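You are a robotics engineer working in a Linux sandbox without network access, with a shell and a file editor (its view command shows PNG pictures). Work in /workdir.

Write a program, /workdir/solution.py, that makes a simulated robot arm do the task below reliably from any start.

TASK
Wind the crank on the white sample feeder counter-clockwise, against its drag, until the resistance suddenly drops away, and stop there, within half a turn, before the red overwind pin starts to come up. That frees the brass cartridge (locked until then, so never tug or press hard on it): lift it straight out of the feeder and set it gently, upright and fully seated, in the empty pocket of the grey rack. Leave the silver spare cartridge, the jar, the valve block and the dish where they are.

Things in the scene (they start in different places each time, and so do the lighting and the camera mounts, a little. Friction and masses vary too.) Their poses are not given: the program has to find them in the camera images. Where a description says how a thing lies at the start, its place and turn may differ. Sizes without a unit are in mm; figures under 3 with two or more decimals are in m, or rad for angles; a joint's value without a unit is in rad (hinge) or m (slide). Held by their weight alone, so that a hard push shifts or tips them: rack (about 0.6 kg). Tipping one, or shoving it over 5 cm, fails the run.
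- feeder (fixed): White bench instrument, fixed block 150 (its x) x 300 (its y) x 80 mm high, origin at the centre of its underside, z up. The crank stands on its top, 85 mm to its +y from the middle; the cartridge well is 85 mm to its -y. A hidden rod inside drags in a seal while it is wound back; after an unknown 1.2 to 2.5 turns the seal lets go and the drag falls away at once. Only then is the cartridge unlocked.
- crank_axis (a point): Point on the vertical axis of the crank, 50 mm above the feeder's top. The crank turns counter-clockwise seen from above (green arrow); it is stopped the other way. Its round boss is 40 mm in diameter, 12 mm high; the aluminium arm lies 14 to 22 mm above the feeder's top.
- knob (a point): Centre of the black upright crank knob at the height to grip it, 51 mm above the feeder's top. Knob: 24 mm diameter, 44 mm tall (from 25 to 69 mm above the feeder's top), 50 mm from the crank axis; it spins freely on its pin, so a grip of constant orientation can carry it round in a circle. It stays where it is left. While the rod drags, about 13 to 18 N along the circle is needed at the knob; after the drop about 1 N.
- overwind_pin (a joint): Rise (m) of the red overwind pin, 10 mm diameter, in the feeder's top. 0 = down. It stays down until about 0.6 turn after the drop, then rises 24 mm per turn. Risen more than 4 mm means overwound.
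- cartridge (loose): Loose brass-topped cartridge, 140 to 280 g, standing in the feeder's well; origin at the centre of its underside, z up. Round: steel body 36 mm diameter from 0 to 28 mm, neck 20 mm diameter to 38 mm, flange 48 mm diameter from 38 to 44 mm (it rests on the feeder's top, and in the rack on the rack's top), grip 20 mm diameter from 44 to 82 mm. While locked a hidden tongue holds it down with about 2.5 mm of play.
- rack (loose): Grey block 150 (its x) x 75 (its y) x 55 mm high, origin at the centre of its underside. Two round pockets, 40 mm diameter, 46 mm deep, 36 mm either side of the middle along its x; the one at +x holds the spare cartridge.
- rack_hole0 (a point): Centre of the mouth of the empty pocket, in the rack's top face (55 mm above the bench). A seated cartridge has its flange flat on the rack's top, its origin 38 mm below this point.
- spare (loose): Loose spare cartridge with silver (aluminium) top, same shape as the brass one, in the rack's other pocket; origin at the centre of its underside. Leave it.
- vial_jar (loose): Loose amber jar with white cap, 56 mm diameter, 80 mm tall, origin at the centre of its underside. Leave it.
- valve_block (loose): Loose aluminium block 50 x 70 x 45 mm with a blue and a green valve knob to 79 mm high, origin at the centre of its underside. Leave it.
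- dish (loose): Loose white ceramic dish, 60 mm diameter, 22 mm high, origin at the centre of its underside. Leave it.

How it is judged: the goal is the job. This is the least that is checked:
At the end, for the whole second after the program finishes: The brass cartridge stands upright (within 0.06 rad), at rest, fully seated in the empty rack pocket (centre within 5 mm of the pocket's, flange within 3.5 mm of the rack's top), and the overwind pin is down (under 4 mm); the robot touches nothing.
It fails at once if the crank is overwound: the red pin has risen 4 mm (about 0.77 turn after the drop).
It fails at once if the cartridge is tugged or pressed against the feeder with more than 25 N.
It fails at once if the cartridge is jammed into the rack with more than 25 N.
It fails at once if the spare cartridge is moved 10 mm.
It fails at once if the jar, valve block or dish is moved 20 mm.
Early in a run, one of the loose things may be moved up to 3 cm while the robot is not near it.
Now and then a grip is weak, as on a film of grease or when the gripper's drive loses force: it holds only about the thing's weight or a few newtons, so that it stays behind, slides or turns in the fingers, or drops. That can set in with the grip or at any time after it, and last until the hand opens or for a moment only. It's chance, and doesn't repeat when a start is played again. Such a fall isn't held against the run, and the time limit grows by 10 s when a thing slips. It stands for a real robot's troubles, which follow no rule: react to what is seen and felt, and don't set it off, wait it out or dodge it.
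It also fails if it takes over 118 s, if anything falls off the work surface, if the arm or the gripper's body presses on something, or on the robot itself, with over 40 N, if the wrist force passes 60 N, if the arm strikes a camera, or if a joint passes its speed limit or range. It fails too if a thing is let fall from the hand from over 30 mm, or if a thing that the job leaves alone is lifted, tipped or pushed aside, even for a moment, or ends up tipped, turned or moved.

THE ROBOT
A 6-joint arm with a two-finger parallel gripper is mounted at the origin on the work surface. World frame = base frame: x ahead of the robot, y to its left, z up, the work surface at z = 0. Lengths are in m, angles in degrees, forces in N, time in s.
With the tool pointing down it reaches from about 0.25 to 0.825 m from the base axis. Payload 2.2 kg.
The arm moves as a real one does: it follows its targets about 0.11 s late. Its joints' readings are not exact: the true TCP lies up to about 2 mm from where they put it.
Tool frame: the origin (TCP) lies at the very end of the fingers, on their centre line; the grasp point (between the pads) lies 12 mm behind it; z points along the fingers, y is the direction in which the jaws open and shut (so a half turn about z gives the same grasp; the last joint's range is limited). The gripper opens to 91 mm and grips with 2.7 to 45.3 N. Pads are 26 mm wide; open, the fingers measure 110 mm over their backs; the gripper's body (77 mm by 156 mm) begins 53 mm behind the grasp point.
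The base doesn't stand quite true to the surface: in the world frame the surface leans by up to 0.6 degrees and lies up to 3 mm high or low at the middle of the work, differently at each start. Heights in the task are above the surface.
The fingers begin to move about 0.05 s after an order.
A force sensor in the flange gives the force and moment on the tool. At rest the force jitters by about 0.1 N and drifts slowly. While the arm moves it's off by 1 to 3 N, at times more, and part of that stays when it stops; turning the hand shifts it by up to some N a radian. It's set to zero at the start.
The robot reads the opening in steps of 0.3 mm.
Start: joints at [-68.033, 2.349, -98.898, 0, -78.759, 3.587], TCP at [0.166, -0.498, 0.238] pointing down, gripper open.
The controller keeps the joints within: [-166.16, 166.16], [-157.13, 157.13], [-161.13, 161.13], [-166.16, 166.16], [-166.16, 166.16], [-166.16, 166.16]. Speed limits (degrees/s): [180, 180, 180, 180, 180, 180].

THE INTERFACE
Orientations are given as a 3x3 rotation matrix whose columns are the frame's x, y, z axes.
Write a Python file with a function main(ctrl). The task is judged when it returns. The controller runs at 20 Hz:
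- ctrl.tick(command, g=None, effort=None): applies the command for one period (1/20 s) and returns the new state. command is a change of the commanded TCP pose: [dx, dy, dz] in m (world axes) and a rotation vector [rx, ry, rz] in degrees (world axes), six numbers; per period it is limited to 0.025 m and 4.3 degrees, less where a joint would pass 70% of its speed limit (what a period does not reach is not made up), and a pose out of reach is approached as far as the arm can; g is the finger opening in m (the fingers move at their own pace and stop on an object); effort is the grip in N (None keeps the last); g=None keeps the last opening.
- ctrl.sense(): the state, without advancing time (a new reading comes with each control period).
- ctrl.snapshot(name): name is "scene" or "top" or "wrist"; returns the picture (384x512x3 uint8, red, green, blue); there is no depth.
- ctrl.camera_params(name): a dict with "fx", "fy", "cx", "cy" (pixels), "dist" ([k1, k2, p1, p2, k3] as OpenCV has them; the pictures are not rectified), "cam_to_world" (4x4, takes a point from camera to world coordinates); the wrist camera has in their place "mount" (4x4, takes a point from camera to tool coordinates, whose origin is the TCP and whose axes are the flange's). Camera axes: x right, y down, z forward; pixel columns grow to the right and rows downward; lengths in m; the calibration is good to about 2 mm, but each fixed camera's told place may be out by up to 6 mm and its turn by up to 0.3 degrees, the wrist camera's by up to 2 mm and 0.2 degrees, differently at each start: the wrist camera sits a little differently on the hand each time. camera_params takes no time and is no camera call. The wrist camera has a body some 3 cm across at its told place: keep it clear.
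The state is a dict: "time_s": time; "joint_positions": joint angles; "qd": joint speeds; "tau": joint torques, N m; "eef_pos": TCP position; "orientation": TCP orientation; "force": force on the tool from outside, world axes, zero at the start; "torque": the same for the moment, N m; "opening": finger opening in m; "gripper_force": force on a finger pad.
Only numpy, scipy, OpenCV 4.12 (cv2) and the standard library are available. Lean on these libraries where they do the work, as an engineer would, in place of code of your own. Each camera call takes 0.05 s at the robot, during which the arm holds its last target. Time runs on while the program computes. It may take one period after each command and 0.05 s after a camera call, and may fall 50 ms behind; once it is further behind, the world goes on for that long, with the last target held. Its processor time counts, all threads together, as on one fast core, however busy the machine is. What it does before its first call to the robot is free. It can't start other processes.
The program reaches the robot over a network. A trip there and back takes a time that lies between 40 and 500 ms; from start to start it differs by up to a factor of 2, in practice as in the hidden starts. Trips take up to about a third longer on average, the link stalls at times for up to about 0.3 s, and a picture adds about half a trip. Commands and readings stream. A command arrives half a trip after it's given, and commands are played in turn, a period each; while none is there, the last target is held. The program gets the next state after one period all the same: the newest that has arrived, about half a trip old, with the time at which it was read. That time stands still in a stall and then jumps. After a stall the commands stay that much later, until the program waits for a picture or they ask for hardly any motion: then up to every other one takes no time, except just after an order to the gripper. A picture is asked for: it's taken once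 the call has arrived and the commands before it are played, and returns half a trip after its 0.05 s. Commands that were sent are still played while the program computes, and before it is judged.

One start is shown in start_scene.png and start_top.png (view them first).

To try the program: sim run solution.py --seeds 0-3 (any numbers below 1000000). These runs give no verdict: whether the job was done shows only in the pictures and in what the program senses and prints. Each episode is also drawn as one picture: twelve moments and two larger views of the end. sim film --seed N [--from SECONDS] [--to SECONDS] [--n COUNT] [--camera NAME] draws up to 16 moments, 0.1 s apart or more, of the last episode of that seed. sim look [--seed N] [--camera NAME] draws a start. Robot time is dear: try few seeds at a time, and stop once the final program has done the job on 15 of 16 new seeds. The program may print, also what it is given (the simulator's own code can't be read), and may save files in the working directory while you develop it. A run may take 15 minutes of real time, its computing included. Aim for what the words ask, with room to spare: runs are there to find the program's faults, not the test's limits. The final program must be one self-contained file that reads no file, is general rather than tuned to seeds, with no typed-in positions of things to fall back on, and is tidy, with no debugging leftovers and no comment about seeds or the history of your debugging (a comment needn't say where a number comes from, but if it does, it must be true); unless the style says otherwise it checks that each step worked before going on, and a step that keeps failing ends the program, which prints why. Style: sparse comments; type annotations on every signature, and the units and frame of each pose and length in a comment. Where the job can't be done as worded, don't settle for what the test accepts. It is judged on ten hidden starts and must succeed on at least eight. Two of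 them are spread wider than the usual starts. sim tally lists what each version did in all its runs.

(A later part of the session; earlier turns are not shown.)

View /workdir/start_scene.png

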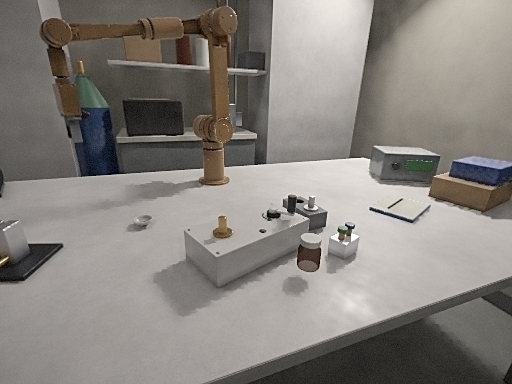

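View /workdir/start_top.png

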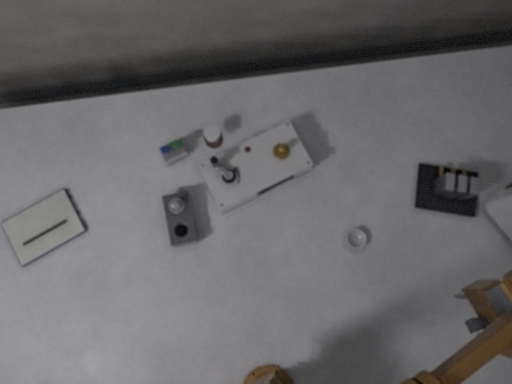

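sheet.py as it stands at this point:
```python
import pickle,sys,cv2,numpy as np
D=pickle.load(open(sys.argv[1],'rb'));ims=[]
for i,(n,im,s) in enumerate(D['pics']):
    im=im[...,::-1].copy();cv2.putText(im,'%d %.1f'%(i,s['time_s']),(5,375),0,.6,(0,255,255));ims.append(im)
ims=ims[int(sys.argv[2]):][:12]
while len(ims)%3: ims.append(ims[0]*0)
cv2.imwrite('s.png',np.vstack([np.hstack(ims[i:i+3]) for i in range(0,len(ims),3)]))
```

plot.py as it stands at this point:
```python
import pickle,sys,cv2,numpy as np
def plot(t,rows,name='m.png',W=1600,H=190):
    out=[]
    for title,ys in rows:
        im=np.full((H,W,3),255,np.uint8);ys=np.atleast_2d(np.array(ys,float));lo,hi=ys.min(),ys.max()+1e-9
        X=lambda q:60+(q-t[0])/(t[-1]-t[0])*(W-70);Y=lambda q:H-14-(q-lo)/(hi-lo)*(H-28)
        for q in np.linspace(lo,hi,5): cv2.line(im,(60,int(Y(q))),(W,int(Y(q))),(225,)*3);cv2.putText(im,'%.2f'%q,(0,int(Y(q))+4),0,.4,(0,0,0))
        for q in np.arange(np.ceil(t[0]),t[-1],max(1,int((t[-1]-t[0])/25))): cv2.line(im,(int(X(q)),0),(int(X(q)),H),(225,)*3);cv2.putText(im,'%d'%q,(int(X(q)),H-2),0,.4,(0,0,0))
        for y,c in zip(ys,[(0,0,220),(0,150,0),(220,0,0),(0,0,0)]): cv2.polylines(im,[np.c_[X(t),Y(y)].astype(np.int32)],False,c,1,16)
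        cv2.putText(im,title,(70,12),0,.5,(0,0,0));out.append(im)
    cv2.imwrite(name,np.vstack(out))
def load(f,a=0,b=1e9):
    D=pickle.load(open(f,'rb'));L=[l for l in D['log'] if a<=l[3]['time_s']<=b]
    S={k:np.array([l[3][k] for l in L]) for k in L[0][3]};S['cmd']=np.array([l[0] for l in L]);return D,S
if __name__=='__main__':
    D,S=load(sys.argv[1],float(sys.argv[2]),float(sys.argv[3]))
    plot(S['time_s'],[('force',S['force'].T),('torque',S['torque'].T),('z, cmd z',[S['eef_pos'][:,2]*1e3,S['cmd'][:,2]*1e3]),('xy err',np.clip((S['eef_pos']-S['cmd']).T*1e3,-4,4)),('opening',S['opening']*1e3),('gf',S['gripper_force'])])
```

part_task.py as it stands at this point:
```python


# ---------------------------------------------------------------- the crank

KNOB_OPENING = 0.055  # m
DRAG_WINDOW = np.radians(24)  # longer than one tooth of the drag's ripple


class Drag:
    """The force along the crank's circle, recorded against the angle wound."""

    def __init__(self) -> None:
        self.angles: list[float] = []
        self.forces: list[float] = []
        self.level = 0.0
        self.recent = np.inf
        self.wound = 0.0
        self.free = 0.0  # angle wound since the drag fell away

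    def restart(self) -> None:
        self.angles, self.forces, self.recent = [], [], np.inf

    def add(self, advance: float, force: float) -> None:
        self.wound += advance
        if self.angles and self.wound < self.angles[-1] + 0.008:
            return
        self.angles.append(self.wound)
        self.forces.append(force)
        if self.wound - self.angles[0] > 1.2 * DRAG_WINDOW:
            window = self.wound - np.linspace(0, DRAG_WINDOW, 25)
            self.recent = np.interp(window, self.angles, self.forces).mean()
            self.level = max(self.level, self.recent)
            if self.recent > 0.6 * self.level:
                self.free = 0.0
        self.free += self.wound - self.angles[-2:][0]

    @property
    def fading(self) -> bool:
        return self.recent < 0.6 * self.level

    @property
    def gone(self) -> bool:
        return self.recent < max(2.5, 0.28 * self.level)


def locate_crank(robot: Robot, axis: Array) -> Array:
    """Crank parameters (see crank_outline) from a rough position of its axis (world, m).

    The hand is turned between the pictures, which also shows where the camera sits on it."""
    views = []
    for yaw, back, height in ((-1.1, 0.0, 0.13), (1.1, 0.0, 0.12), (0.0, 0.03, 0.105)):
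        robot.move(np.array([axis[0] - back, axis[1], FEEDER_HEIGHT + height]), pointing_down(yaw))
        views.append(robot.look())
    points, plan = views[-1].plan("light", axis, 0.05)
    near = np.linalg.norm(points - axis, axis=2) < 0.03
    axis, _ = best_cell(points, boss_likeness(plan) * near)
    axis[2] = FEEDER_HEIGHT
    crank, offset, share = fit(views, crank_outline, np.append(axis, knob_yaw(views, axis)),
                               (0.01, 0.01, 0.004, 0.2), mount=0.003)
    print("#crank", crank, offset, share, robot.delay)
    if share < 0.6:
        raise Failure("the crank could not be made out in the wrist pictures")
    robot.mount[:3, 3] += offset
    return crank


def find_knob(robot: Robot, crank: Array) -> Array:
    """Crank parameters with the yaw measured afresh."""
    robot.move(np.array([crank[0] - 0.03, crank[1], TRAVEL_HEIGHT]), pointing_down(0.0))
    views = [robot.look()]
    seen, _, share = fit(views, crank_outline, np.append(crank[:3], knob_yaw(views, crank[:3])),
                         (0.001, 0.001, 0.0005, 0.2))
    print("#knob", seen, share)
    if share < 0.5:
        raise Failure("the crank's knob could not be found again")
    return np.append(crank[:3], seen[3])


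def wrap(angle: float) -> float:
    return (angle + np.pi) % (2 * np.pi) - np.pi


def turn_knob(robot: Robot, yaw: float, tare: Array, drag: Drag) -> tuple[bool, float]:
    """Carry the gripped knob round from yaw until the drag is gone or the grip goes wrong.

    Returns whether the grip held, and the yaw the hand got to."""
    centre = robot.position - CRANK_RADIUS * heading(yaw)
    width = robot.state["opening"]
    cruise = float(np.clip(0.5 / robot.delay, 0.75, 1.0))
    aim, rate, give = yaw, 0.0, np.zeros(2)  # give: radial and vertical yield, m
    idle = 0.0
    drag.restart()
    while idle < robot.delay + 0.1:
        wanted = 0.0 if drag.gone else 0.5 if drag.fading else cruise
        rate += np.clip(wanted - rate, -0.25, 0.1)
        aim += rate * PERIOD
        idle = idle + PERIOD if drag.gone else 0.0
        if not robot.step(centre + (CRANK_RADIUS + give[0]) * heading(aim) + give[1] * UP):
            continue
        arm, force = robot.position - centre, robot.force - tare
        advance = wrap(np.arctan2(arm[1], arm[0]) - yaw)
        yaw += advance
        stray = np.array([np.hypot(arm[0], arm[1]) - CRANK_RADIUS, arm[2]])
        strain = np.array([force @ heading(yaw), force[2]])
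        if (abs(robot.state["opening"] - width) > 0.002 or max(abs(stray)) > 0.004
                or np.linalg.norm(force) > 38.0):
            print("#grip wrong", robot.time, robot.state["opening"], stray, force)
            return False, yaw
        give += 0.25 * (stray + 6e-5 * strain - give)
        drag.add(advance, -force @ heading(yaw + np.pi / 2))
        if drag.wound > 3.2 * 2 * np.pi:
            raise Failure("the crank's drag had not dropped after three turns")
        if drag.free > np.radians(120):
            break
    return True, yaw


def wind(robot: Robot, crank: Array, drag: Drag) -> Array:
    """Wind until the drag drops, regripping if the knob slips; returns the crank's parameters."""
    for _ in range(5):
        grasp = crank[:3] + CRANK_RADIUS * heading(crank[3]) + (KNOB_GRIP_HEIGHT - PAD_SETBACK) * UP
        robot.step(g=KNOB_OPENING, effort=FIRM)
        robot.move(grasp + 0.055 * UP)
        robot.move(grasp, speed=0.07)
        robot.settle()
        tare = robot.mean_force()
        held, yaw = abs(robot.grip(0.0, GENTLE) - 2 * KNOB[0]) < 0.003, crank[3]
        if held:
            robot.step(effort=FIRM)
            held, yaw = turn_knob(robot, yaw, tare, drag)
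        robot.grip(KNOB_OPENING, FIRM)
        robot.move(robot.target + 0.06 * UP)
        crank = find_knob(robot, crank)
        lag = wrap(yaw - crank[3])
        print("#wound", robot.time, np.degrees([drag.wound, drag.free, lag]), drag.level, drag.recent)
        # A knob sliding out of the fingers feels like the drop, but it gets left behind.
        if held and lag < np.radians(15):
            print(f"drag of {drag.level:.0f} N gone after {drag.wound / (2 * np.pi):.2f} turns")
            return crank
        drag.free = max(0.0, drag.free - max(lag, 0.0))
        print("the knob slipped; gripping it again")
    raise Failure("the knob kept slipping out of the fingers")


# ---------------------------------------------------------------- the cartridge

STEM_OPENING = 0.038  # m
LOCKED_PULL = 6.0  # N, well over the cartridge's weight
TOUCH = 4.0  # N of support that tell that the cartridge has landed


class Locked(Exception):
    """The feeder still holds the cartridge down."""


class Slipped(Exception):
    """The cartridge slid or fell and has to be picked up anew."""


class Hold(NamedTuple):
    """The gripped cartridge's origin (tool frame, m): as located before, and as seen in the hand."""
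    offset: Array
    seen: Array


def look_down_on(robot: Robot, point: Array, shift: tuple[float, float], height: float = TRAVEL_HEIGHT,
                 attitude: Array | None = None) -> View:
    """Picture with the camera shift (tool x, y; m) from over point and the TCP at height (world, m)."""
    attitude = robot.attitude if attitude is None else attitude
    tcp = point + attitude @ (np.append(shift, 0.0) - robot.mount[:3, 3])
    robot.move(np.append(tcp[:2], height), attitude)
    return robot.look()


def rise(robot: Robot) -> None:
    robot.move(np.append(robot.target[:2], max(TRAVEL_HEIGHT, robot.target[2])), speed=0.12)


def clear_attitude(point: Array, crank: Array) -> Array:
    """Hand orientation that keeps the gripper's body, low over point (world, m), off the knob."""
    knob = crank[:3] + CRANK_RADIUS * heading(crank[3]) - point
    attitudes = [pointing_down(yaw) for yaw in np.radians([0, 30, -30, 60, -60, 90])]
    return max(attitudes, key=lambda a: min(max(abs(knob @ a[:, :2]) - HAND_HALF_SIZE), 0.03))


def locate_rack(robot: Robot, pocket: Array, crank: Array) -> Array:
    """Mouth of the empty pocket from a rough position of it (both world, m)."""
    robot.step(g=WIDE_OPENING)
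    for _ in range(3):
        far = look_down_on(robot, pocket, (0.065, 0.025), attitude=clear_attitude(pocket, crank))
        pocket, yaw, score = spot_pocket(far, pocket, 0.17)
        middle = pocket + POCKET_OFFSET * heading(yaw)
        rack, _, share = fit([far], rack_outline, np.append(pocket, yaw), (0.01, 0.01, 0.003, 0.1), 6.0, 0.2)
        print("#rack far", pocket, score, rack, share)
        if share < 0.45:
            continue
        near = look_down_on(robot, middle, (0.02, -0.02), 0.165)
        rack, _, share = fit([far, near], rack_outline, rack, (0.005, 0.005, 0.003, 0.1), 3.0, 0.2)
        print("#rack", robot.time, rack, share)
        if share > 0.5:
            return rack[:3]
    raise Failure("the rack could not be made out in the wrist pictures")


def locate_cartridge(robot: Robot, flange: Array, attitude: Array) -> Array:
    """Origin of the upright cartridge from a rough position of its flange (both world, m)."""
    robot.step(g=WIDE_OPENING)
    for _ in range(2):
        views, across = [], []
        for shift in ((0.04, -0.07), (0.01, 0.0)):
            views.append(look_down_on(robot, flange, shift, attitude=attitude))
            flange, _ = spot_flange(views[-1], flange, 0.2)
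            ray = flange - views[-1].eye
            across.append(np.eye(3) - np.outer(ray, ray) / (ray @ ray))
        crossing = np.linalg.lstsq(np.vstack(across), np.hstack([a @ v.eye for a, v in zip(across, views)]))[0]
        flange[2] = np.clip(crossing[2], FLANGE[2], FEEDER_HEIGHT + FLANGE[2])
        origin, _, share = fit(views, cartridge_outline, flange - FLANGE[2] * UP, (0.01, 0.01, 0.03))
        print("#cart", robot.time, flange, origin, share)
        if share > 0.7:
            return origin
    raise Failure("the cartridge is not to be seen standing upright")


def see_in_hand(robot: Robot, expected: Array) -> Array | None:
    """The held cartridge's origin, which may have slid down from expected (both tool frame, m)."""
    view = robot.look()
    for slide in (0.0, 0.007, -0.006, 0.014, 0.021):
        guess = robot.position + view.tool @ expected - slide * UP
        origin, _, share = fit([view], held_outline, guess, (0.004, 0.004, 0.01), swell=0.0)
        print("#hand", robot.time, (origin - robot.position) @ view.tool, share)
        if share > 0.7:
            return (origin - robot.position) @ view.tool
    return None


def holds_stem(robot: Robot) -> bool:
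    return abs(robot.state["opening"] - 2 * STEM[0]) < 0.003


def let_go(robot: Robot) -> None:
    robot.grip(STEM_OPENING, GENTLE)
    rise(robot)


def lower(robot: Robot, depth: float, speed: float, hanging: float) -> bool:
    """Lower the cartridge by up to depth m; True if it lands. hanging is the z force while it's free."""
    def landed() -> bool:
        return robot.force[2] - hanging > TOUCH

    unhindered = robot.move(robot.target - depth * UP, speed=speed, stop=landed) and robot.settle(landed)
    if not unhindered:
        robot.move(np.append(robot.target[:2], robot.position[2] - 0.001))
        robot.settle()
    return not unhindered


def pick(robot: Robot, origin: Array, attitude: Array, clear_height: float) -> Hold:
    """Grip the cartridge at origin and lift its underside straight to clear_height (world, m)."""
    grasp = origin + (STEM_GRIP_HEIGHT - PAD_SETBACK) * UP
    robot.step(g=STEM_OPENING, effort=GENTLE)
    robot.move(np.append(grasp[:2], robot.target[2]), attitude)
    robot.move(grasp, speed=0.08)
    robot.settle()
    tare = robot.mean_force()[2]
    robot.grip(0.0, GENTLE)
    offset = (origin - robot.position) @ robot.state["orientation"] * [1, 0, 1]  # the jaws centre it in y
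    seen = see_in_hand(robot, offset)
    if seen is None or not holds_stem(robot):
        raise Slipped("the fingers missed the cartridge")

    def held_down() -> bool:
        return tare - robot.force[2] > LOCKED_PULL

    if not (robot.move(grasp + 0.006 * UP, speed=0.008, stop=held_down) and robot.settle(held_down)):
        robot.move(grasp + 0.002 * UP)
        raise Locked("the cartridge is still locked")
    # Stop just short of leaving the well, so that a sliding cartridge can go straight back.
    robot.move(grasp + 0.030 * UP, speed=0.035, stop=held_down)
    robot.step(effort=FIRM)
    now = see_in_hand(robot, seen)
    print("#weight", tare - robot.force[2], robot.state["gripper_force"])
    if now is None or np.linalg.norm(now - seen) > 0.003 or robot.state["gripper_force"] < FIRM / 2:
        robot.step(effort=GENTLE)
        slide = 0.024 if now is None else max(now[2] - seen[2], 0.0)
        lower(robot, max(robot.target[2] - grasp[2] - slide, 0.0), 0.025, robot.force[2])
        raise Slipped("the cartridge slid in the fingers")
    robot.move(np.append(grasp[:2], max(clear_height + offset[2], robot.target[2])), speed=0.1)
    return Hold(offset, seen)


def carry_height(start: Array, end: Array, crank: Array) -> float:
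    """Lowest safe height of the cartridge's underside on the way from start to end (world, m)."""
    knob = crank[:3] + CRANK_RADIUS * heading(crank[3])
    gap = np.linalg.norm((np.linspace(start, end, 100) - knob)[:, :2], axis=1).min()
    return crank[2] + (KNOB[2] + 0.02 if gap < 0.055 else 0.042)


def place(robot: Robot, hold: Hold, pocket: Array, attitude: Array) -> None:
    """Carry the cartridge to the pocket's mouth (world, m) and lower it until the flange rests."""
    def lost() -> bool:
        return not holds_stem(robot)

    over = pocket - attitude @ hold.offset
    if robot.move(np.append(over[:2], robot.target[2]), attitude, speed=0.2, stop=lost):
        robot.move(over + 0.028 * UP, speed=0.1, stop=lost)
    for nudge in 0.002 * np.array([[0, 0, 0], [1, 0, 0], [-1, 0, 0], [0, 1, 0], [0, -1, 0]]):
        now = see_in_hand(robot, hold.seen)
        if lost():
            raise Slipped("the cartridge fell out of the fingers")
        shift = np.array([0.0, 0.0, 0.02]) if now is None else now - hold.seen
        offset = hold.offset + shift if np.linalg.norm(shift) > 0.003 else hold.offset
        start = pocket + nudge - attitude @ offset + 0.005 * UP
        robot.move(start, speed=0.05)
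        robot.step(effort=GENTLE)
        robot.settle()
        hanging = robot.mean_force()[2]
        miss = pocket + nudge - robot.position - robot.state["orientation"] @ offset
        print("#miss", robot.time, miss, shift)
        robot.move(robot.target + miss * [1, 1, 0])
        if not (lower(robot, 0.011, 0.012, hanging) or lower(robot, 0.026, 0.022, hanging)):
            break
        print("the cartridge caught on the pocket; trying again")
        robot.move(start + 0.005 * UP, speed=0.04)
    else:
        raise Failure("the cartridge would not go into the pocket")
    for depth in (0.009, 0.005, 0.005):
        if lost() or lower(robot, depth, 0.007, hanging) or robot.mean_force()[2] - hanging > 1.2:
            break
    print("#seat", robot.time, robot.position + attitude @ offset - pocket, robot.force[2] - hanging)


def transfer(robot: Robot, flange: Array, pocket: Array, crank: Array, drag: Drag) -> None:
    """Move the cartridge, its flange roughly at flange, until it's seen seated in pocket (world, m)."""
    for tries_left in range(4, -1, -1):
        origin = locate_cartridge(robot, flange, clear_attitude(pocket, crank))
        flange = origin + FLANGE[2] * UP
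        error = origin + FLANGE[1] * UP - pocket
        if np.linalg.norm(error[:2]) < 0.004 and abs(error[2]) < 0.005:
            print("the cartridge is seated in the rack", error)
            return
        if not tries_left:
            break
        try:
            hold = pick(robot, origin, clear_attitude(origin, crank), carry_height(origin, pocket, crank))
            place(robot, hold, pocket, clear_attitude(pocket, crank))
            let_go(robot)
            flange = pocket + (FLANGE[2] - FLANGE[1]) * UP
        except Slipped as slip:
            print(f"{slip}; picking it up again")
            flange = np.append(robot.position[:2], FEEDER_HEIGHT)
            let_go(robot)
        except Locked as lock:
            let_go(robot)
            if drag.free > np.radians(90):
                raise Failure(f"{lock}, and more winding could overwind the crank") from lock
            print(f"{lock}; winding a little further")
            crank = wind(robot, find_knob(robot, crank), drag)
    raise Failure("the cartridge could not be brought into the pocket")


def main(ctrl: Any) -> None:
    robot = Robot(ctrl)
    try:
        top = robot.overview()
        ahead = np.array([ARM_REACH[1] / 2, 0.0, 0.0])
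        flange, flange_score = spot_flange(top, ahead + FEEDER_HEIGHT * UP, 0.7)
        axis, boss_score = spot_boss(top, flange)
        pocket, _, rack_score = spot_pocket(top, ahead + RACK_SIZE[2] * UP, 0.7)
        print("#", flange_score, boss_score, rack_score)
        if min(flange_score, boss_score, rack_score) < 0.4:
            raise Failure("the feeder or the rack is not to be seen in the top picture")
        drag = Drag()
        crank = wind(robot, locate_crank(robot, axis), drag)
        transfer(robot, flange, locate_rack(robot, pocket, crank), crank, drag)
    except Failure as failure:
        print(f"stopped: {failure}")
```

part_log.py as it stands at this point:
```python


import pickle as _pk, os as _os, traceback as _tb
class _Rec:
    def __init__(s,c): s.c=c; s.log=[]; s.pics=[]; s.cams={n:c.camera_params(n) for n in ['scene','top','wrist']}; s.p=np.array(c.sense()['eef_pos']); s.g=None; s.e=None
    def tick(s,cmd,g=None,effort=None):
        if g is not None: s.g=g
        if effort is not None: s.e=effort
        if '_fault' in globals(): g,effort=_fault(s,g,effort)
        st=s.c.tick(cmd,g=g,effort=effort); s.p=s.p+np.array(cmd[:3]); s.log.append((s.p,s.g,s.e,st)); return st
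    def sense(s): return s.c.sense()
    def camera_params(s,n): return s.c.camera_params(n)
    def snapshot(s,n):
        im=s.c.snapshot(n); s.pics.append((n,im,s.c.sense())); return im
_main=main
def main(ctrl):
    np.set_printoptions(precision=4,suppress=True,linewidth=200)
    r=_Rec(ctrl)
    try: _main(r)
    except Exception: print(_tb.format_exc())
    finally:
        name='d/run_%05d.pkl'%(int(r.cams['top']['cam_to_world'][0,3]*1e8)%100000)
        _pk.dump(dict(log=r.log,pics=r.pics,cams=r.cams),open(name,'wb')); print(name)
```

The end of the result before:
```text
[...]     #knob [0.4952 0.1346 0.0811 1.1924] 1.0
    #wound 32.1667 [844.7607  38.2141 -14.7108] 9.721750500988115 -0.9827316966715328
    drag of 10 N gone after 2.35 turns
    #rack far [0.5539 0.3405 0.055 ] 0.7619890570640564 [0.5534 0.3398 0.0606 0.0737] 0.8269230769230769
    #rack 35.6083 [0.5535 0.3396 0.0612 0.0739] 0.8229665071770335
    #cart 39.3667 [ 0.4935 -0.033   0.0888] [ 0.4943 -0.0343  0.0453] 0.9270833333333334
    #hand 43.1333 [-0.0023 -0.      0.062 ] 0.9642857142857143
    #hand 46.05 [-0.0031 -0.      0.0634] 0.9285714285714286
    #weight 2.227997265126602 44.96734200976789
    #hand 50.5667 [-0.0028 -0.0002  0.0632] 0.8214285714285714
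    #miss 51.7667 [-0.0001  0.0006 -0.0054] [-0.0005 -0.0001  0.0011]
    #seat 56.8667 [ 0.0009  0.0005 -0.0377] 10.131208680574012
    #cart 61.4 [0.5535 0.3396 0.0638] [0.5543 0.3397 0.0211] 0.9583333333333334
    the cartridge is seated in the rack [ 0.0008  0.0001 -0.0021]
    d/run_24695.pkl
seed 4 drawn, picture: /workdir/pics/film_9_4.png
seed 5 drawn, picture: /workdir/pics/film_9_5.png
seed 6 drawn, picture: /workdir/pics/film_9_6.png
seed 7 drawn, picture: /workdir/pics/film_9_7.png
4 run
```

```bash
cd /workdir; python3 sheet.py d/run_80189.pkl 9; python3 plot.py d/run_80189.pkl 10 82
```

View /workdir/s.png

View /workdir/m.png

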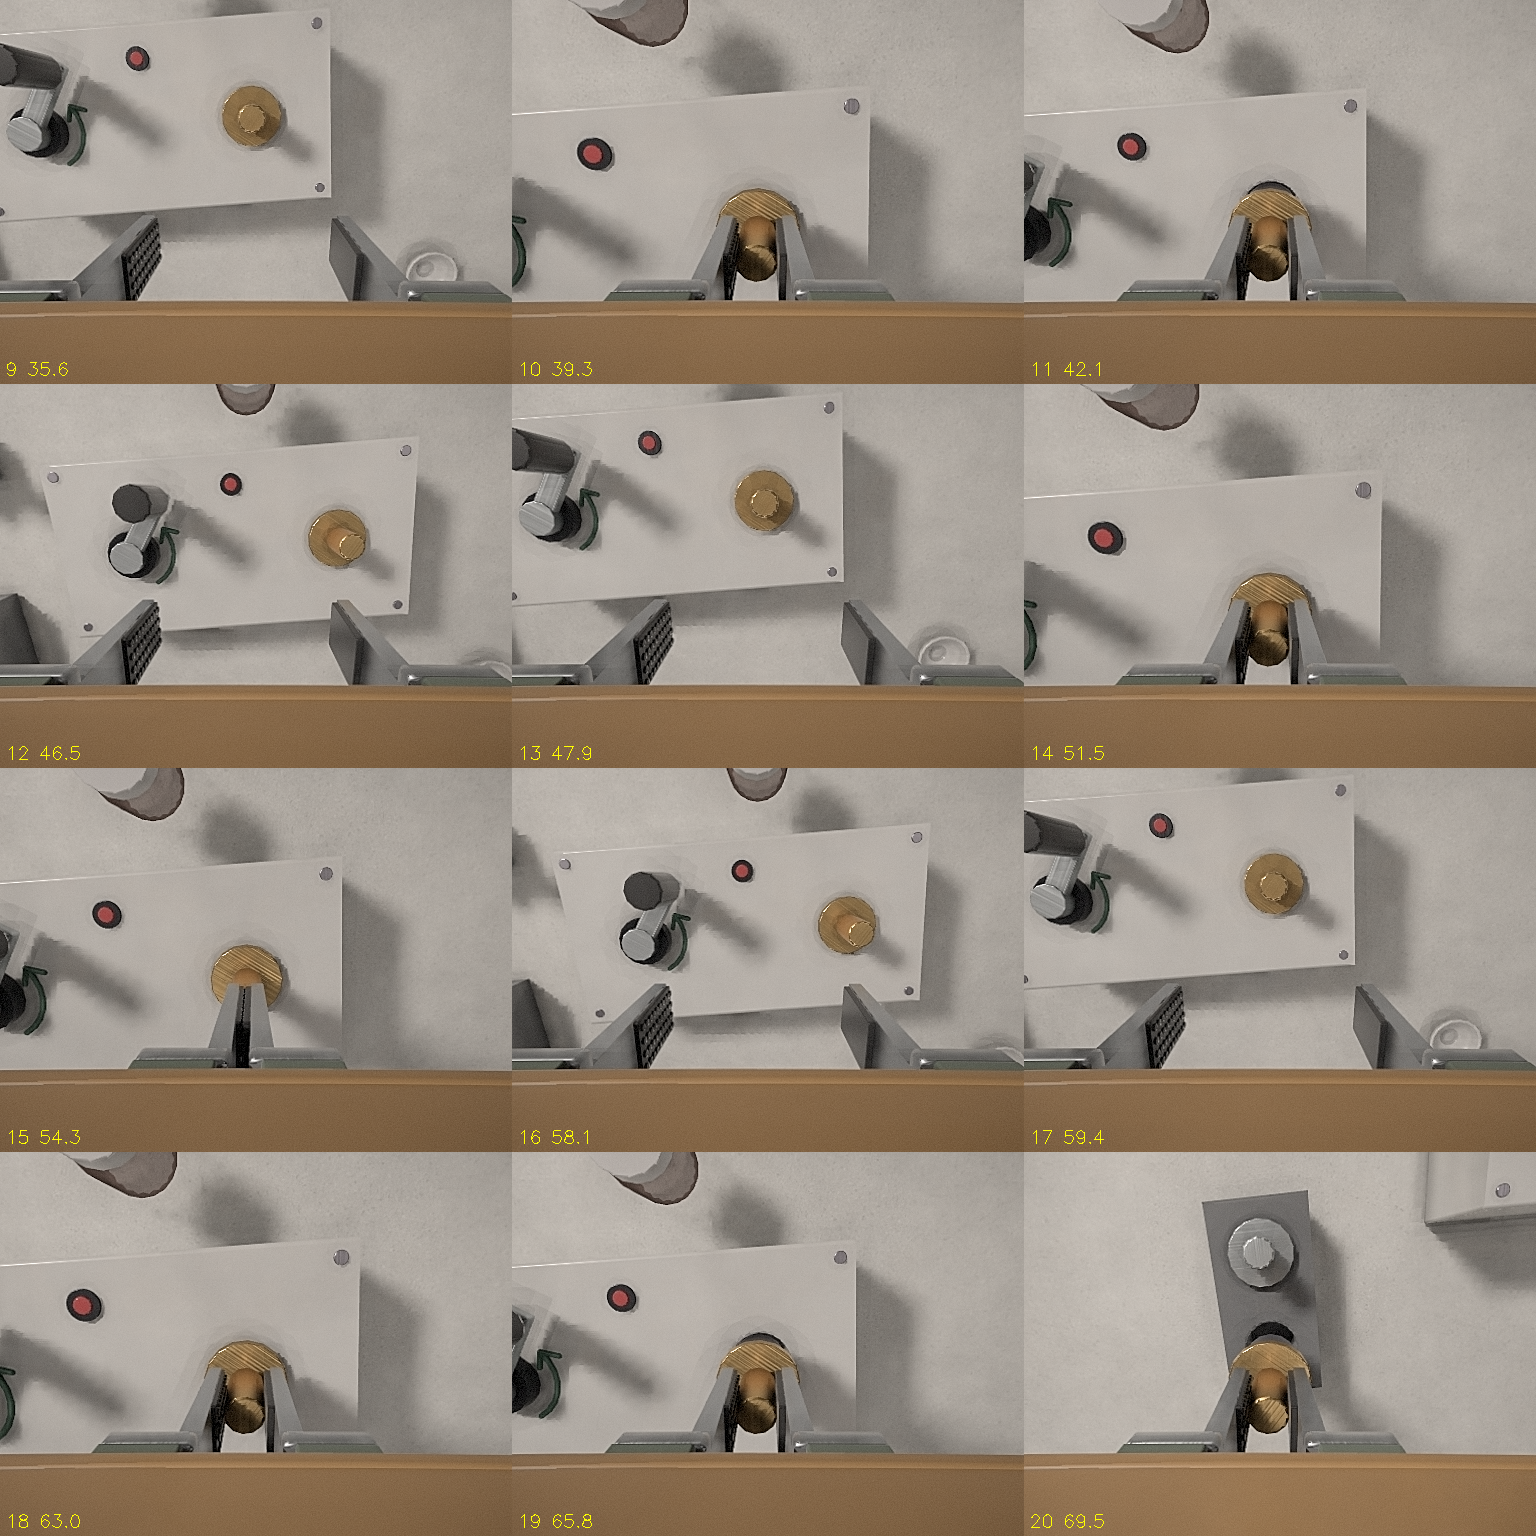

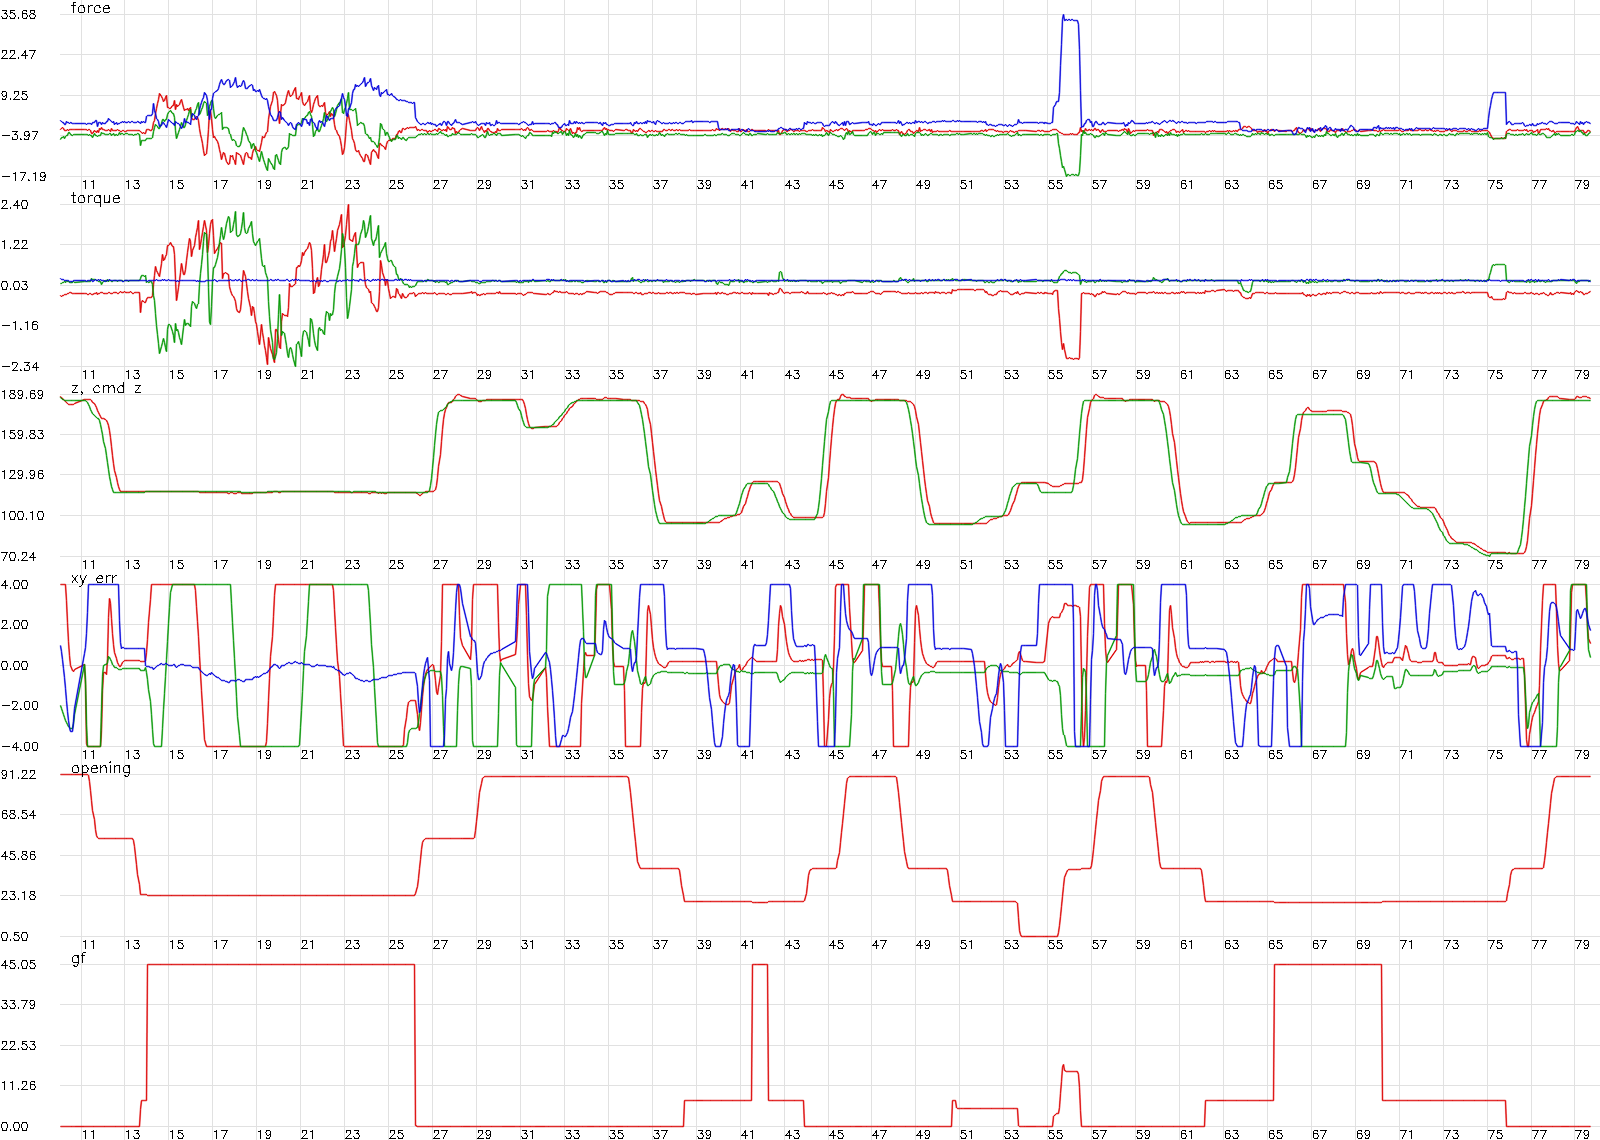

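```bash
cd /workdir; python3 - <<'E'
s=open('part_task.py').read()
a=s.index('def see_in_hand');b=s.index('def carry_height')
s=s[:a]+'''def measure_slide(robot: Robot, hold: Hold) -> float | None:
    """How far (m) the cartridge has slid down in the fingers; None if it can't be made out."""
    view = robot.look()
    gripped = robot.position + view.tool @ hold.seen
    for guess in (0.0, 0.007, -0.006, 0.014, 0.021):
        origin, _, share = fit([view], held_outline, gripped - guess * UP, (0.0, 0.0, 0.01), swell=0.3)
        print("#slide", robot.time, gripped[2] - origin[2], share)
        if share > 0.7:
            return gripped[2] - origin[2]
    return None


def check_hold(robot: Robot) -> bool:
    """Raise if the stem is not between the fingers; else False, as a guard that lets a move go on."""
    if abs(robot.state["opening"] - 2 * STEM[0]) > 0.003:
        raise Slipped("the cartridge is not in the fingers")
    return False


def lower(robot: Robot, depth: float, speed: float, hanging: float) -> bool:
    """Lower the cartridge by up to depth m; True if it lands. hanging is the z force while it's free."""
    def landed() -> bool:
        return check_hold(robot) or robot.force[2] - hanging > TOUCH

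    unhindered = robot.move(robot.target - depth * UP, speed=speed, stop=landed) and robot.settle(landed)
    if not unhindered:
        robot.move(np.append(robot.target[:2], robot.position[2] - 0.001))
        robot.settle()
    return not unhindered


def pick(robot: Robot, origin: Array, attitude: Array, clear_height: float) -> Hold:
    """Grip the cartridge at origin and lift its underside straight to clear_height (world, m)."""
    grasp = origin + (STEM_GRIP_HEIGHT - PAD_SETBACK) * UP
    robot.step(g=STEM_OPENING, effort=GENTLE)
    robot.move(np.append(grasp[:2], robot.target[2]), attitude)
    robot.move(grasp, speed=0.08)
    robot.settle()
    tare = robot.mean_force()[2]
    robot.grip(0.0, GENTLE)
    check_hold(robot)
    view = robot.look()
    seen, _, share = fit([view], held_outline, origin, (0.004, 0.004, 0.01), swell=0.0)
    print("#hand", robot.time, seen - origin, share)
    if share < 0.5:
        raise Slipped("the cartridge sits badly in the fingers")
    hold = Hold(offset=(origin - robot.position) @ view.tool * [1, 0, 1],  # the jaws centre it in y
                seen=(seen - robot.position) @ view.tool)

    def held_down() -> bool:
        return tare - robot.force[2] > LOCKED_PULL

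    if not (robot.move(grasp + 0.006 * UP, speed=0.008, stop=held_down) and robot.settle(held_down)):
        robot.move(grasp + 0.002 * UP)
        raise Locked("the cartridge is still locked")
    print("#weight", tare - robot.force[2], robot.state["gripper_force"])
    # The grip is checked while a sliding cartridge would still be in both the well and the fingers.
    trial_lift = 0.018
    snagged = not robot.move(grasp + trial_lift * UP, speed=0.025, stop=held_down)
    slide = measure_slide(robot, hold)
    if snagged or held_down() or slide is None or slide > 0.003 or robot.state["gripper_force"] < 0.8 * GENTLE:
        lower(robot, max(robot.target[2] - grasp[2] - (slide or 0.0), 0.0), 0.02, tare)
        raise Slipped("the cartridge slid in the fingers")
    robot.step(effort=FIRM)
    robot.move(np.append(grasp[:2], clear_height + hold.offset[2]), speed=0.06, stop=check_hold)
    return hold


'''+s[b:]
a=s.index('def place(');b=s.index('def transfer')
s=s[:a]+'''def place(robot: Robot, hold: Hold, pocket: Array, attitude: Array) -> None:
    """Carry the cartridge to the pocket's mouth (world, m) and lower it until the flange rests."""
    def guard() -> bool:
        return check_hold(robot)

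    at_mouth = pocket - attitude @ hold.offset
    robot.move(np.append(at_mouth[:2], robot.target[2]), attitude, speed=0.2, stop=guard)
    robot.move(at_mouth + 0.028 * UP, speed=0.1, stop=guard)
    for nudge in 0.002 * np.array([[0, 0, 0], [1, 0, 0], [-1, 0, 0], [0, 1, 0], [0, -1, 0]]):
        slide = measure_slide(robot, hold)
        start = at_mouth + nudge + (0.005 + (0.02 if slide is None else slide)) * UP
        robot.move(start, speed=0.05, stop=guard)
        robot.step(effort=GENTLE)
        robot.settle(guard)
        hanging = robot.mean_force()[2]
        miss = pocket + nudge - robot.position - robot.state["orientation"] @ hold.offset
        print("#miss", robot.time, miss)
        robot.move(robot.target + miss * [1, 1, 0])
        # Short strokes near the mouth bound the push, however late the readings come.
        if not any(lower(robot, depth, speed, hanging)
                   for depth, speed in ((0.010, 0.012), (0.007, 0.012), (0.021, 0.022))):
            break
        print("the cartridge caught on the pocket; trying again")
        robot.move(start + 0.005 * UP, speed=0.04)
    else:
        raise Failure("the cartridge would not go into the pocket")
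    for depth in (0.007, 0.004, 0.006, 0.006, 0.006):
        if lower(robot, depth, 0.007, hanging) or robot.mean_force()[2] - hanging > TOUCH / 2:
            break
    print("#seat", robot.time, robot.position + attitude @ hold.offset - pocket, robot.force[2] - hanging)


'''+s[b:]
s=s.replace("speed=0.06, stop=check_hold)","speed=0.06, stop=lambda: check_hold(robot))")
a=s.index('def rise(');b=s.index('def clear_attitude');s=s[:a]+s[b:]
s=s.replace("let_go(robot)","robot.let_go(STEM_OPENING)")
s=s.replace('''        robot.grip(KNOB_OPENING, FIRM)
        robot.move(robot.target + 0.06 * UP)
''','''        robot.let_go(KNOB_OPENING)
''')
s=s.replace('''        if (abs(robot.state["opening"] - width) > 0.002 or max(abs(stray)) > 0.004
''','''        limp = robot.time > firm_by and robot.state["gripper_force"] < FIRM / 2
        if (limp or abs(robot.state["opening"] - width) > 0.002 or max(abs(stray)) > 0.004
''').replace("    idle = 0.0\n","    idle, firm_by = 0.0, robot.time + robot.delay + 0.5\n")
open('part_task.py','w').write(s)
s=open('part_robot.py').read()
s=s.replace('''    def snapshot(''','''    def let_go(self, opening: float) -> None:
        """Open to opening m, unless the fingers have shut on nothing, and rise straight up."""
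        if self.state["opening"] > 0.017:
            self.grip(opening, GENTLE)
        self.move(np.append(self.target[:2], max(TRAVEL_HEIGHT, self.target[2])), speed=0.12)

    def snapshot(''')
open('part_robot.py','w').write(s)
E
cat > f_locked.py <<'E'

_wind=wind; _n=[0]
def wind(robot,crank,drag):
    _n[0]+=1
    return crank if _n[0]==1 else _wind(robot,crank,drag)
_st=dict(n=0,k=0,c=0)
def _fault(s,g,e):
    st=s.c.sense()
    if s.e==45 and s.g==0 and .022<st['opening']<.025: _st['n']+=1
    if _st['n'] in range(60,72): e=2.7
    if _st['n']==72: e=s.e
    if s.e==45 and s.g==0 and .018<st['opening']<.021: _st['k']+=1
    if _st['k']>=58 and _st['c']<9:
        _st['c']+=1; g=.022 if _st['c']<9 else 0.
    return g,e
E
cat part_vision.py part_robot.py part_task.py f_locked.py part_log.py > devf.py; sim run devf.py --seeds 8-9
```

```text
seed 8: ran (67.67 s, 2.22 s of it while the program computed)
  peaks (forces smoothed over 0.04 s; joint_speed as a share of its limit): {'wrist_N': 20.15, 'joint_speed': 0.45}
  printed:
    # 0.969253420829773 0.7775746583938599 0.7872737050056458
    #crank [0.4738 0.0922 0.0812 5.2638] [-0.0004 -0.0002  0.    ] 0.9430051813471503 0.30723333333333314
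    #rack far [0.3559 0.3615 0.055 ] 0.7386784553527832 [0.3544 0.3604 0.0561 0.0593] 0.7980769230769231
    #rack 13.775 [0.3542 0.3602 0.0562 0.0593] 0.8133971291866029
    #cart 17.6 [ 0.5685 -0.048   0.0891] [ 0.5692 -0.049   0.0429] 0.9791666666666666
    #hand 21.225 [-0.0024 -0.0003 -0.0066] 0.9642857142857143
    the cartridge is still locked; winding a little further
    #knob [0.4734 0.0916 0.0811 5.2669] 1.0
    #grip wrong 31.4 0.024696 [-0.0007  0.    ] [-1.8392  2.9309  3.4552]
    #knob [0.4736 0.0912 0.0809 1.6597] 1.0
    #wound 33.925 [139.745    2.6968  -9.7647] 9.217906580344417 9.037590078572311
    the knob slipped; gripping it again
    #knob [0.4737 0.0917 0.0787 3.8132] 0.8064516129032258
    #wound 47.8417 [604.9387  28.8479 -18.196 ] 9.363578897492546 -2.2062307167356847
    drag of 9 N gone after 1.68 turns
    #cart 50.6667 [ 0.5662 -0.049   0.0869] [ 0.5673 -0.0497  0.0438] 0.9375
    #hand 54.2417 [-0.002  -0.0001 -0.0072] 0.9642857142857143
    #weight 1.8567962925028068 6.995014026761055
    #slide 56.7667 0.0005893838182744332 0.8928571428571429
    the cartridge is not in the fingers; picking it up again
    #cart 63.7083 [0.358  0.1966 0.044 ] [0.3567 0.1914 0.0046] 0.34375
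    #cart 66.2 [0.355  0.1906 0.044 ] [ 0.3557  0.1914 -0.0085] 0.3958333333333333
    stopped: the cartridge is not to be seen standing upright
    d/run_17132.pkl
seed 9: ran (70.39 s, 2.24 s of it while the program computed)
  peaks (forces smoothed over 0.04 s; joint_speed as a share of its limit): {'wrist_N': 18.85, 'joint_speed': 0.45}
  printed:
    # 0.9745401740074158 0.7076310515403748 0.7998873591423035
    #crank [0.4717 0.0951 0.0814 0.0043] [-0.0014 -0.0016  0.    ] 0.9951456310679612 0.3044333333333331
    #rack far [0.5119 0.2865 0.055 ] 0.6978626251220703 [ 0.5102  0.2853  0.055  -0.1226] 0.7378640776699029
    #rack 13.4417 [ 0.51    0.2852  0.0545 -0.1219] 0.7655502392344498
    #cart 16.825 [ 0.4875 -0.075   0.08  ] [ 0.4877 -0.074   0.0439] 0.9270833333333334
    #hand 20.3917 [-0.0022 -0.0003 -0.0068] 1.0
    the cartridge is still locked; winding a little further
    #knob [0.4712 0.0945 0.0815 0.0052] 0.9879518072289156
    #grip wrong 30.5083 0.02772 [-0.0001  0.0005] [-0.4366  3.5511  1.2654]
    #knob [0.4714 0.0946 0.0813 2.3906] 0.7903225806451613
    #wound 34.1083 [140.6709   2.4957   7.185 ] 8.93532278254441 8.029931127571166
    the knob slipped; gripping it again
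    #knob [0.4705 0.0946 0.0769 2.7836] 1.0
    #wound 52.675 [866.6149  36.0768 -16.5713] 9.332367311619258 -0.6470941433387147
    drag of 9 N gone after 2.41 turns
    #cart 55.4083 [ 0.4847 -0.074   0.0879] [ 0.4855 -0.0742  0.0429] 0.9583333333333334
    #hand 59.025 [-0.0019 -0.0002 -0.0057] 0.9642857142857143
    #weight 2.706689087708855 6.9998690485954285
    #slide 61.4917 6.069307095789983e-05 0.8571428571428571
    #slide 65.6083 0.000869282656220452 0.14285714285714285
    #slide 65.6083 0.0024711948811215745 0.14285714285714285
    #slide 65.6083 0.00045232420258946304 0.10714285714285714
    #slide 65.6083 0.043368590913294605 0.14285714285714285
    #slide 65.6083 0.06250386676204725 0.5
    the cartridge is not in the fingers; picking it up again
    #cart 68.9417 [0.5103 0.2876 0.0648] [0.51   0.286  0.0138] 0.96875
    the cartridge is seated in the rack [-0.      0.0008 -0.0027]
    d/run_94480.pkl
seed 8 drawn, picture: /workdir/pics/film_11_8.png
seed 9 drawn, picture: /workdir/pics/film_11_9.png
2 run
```

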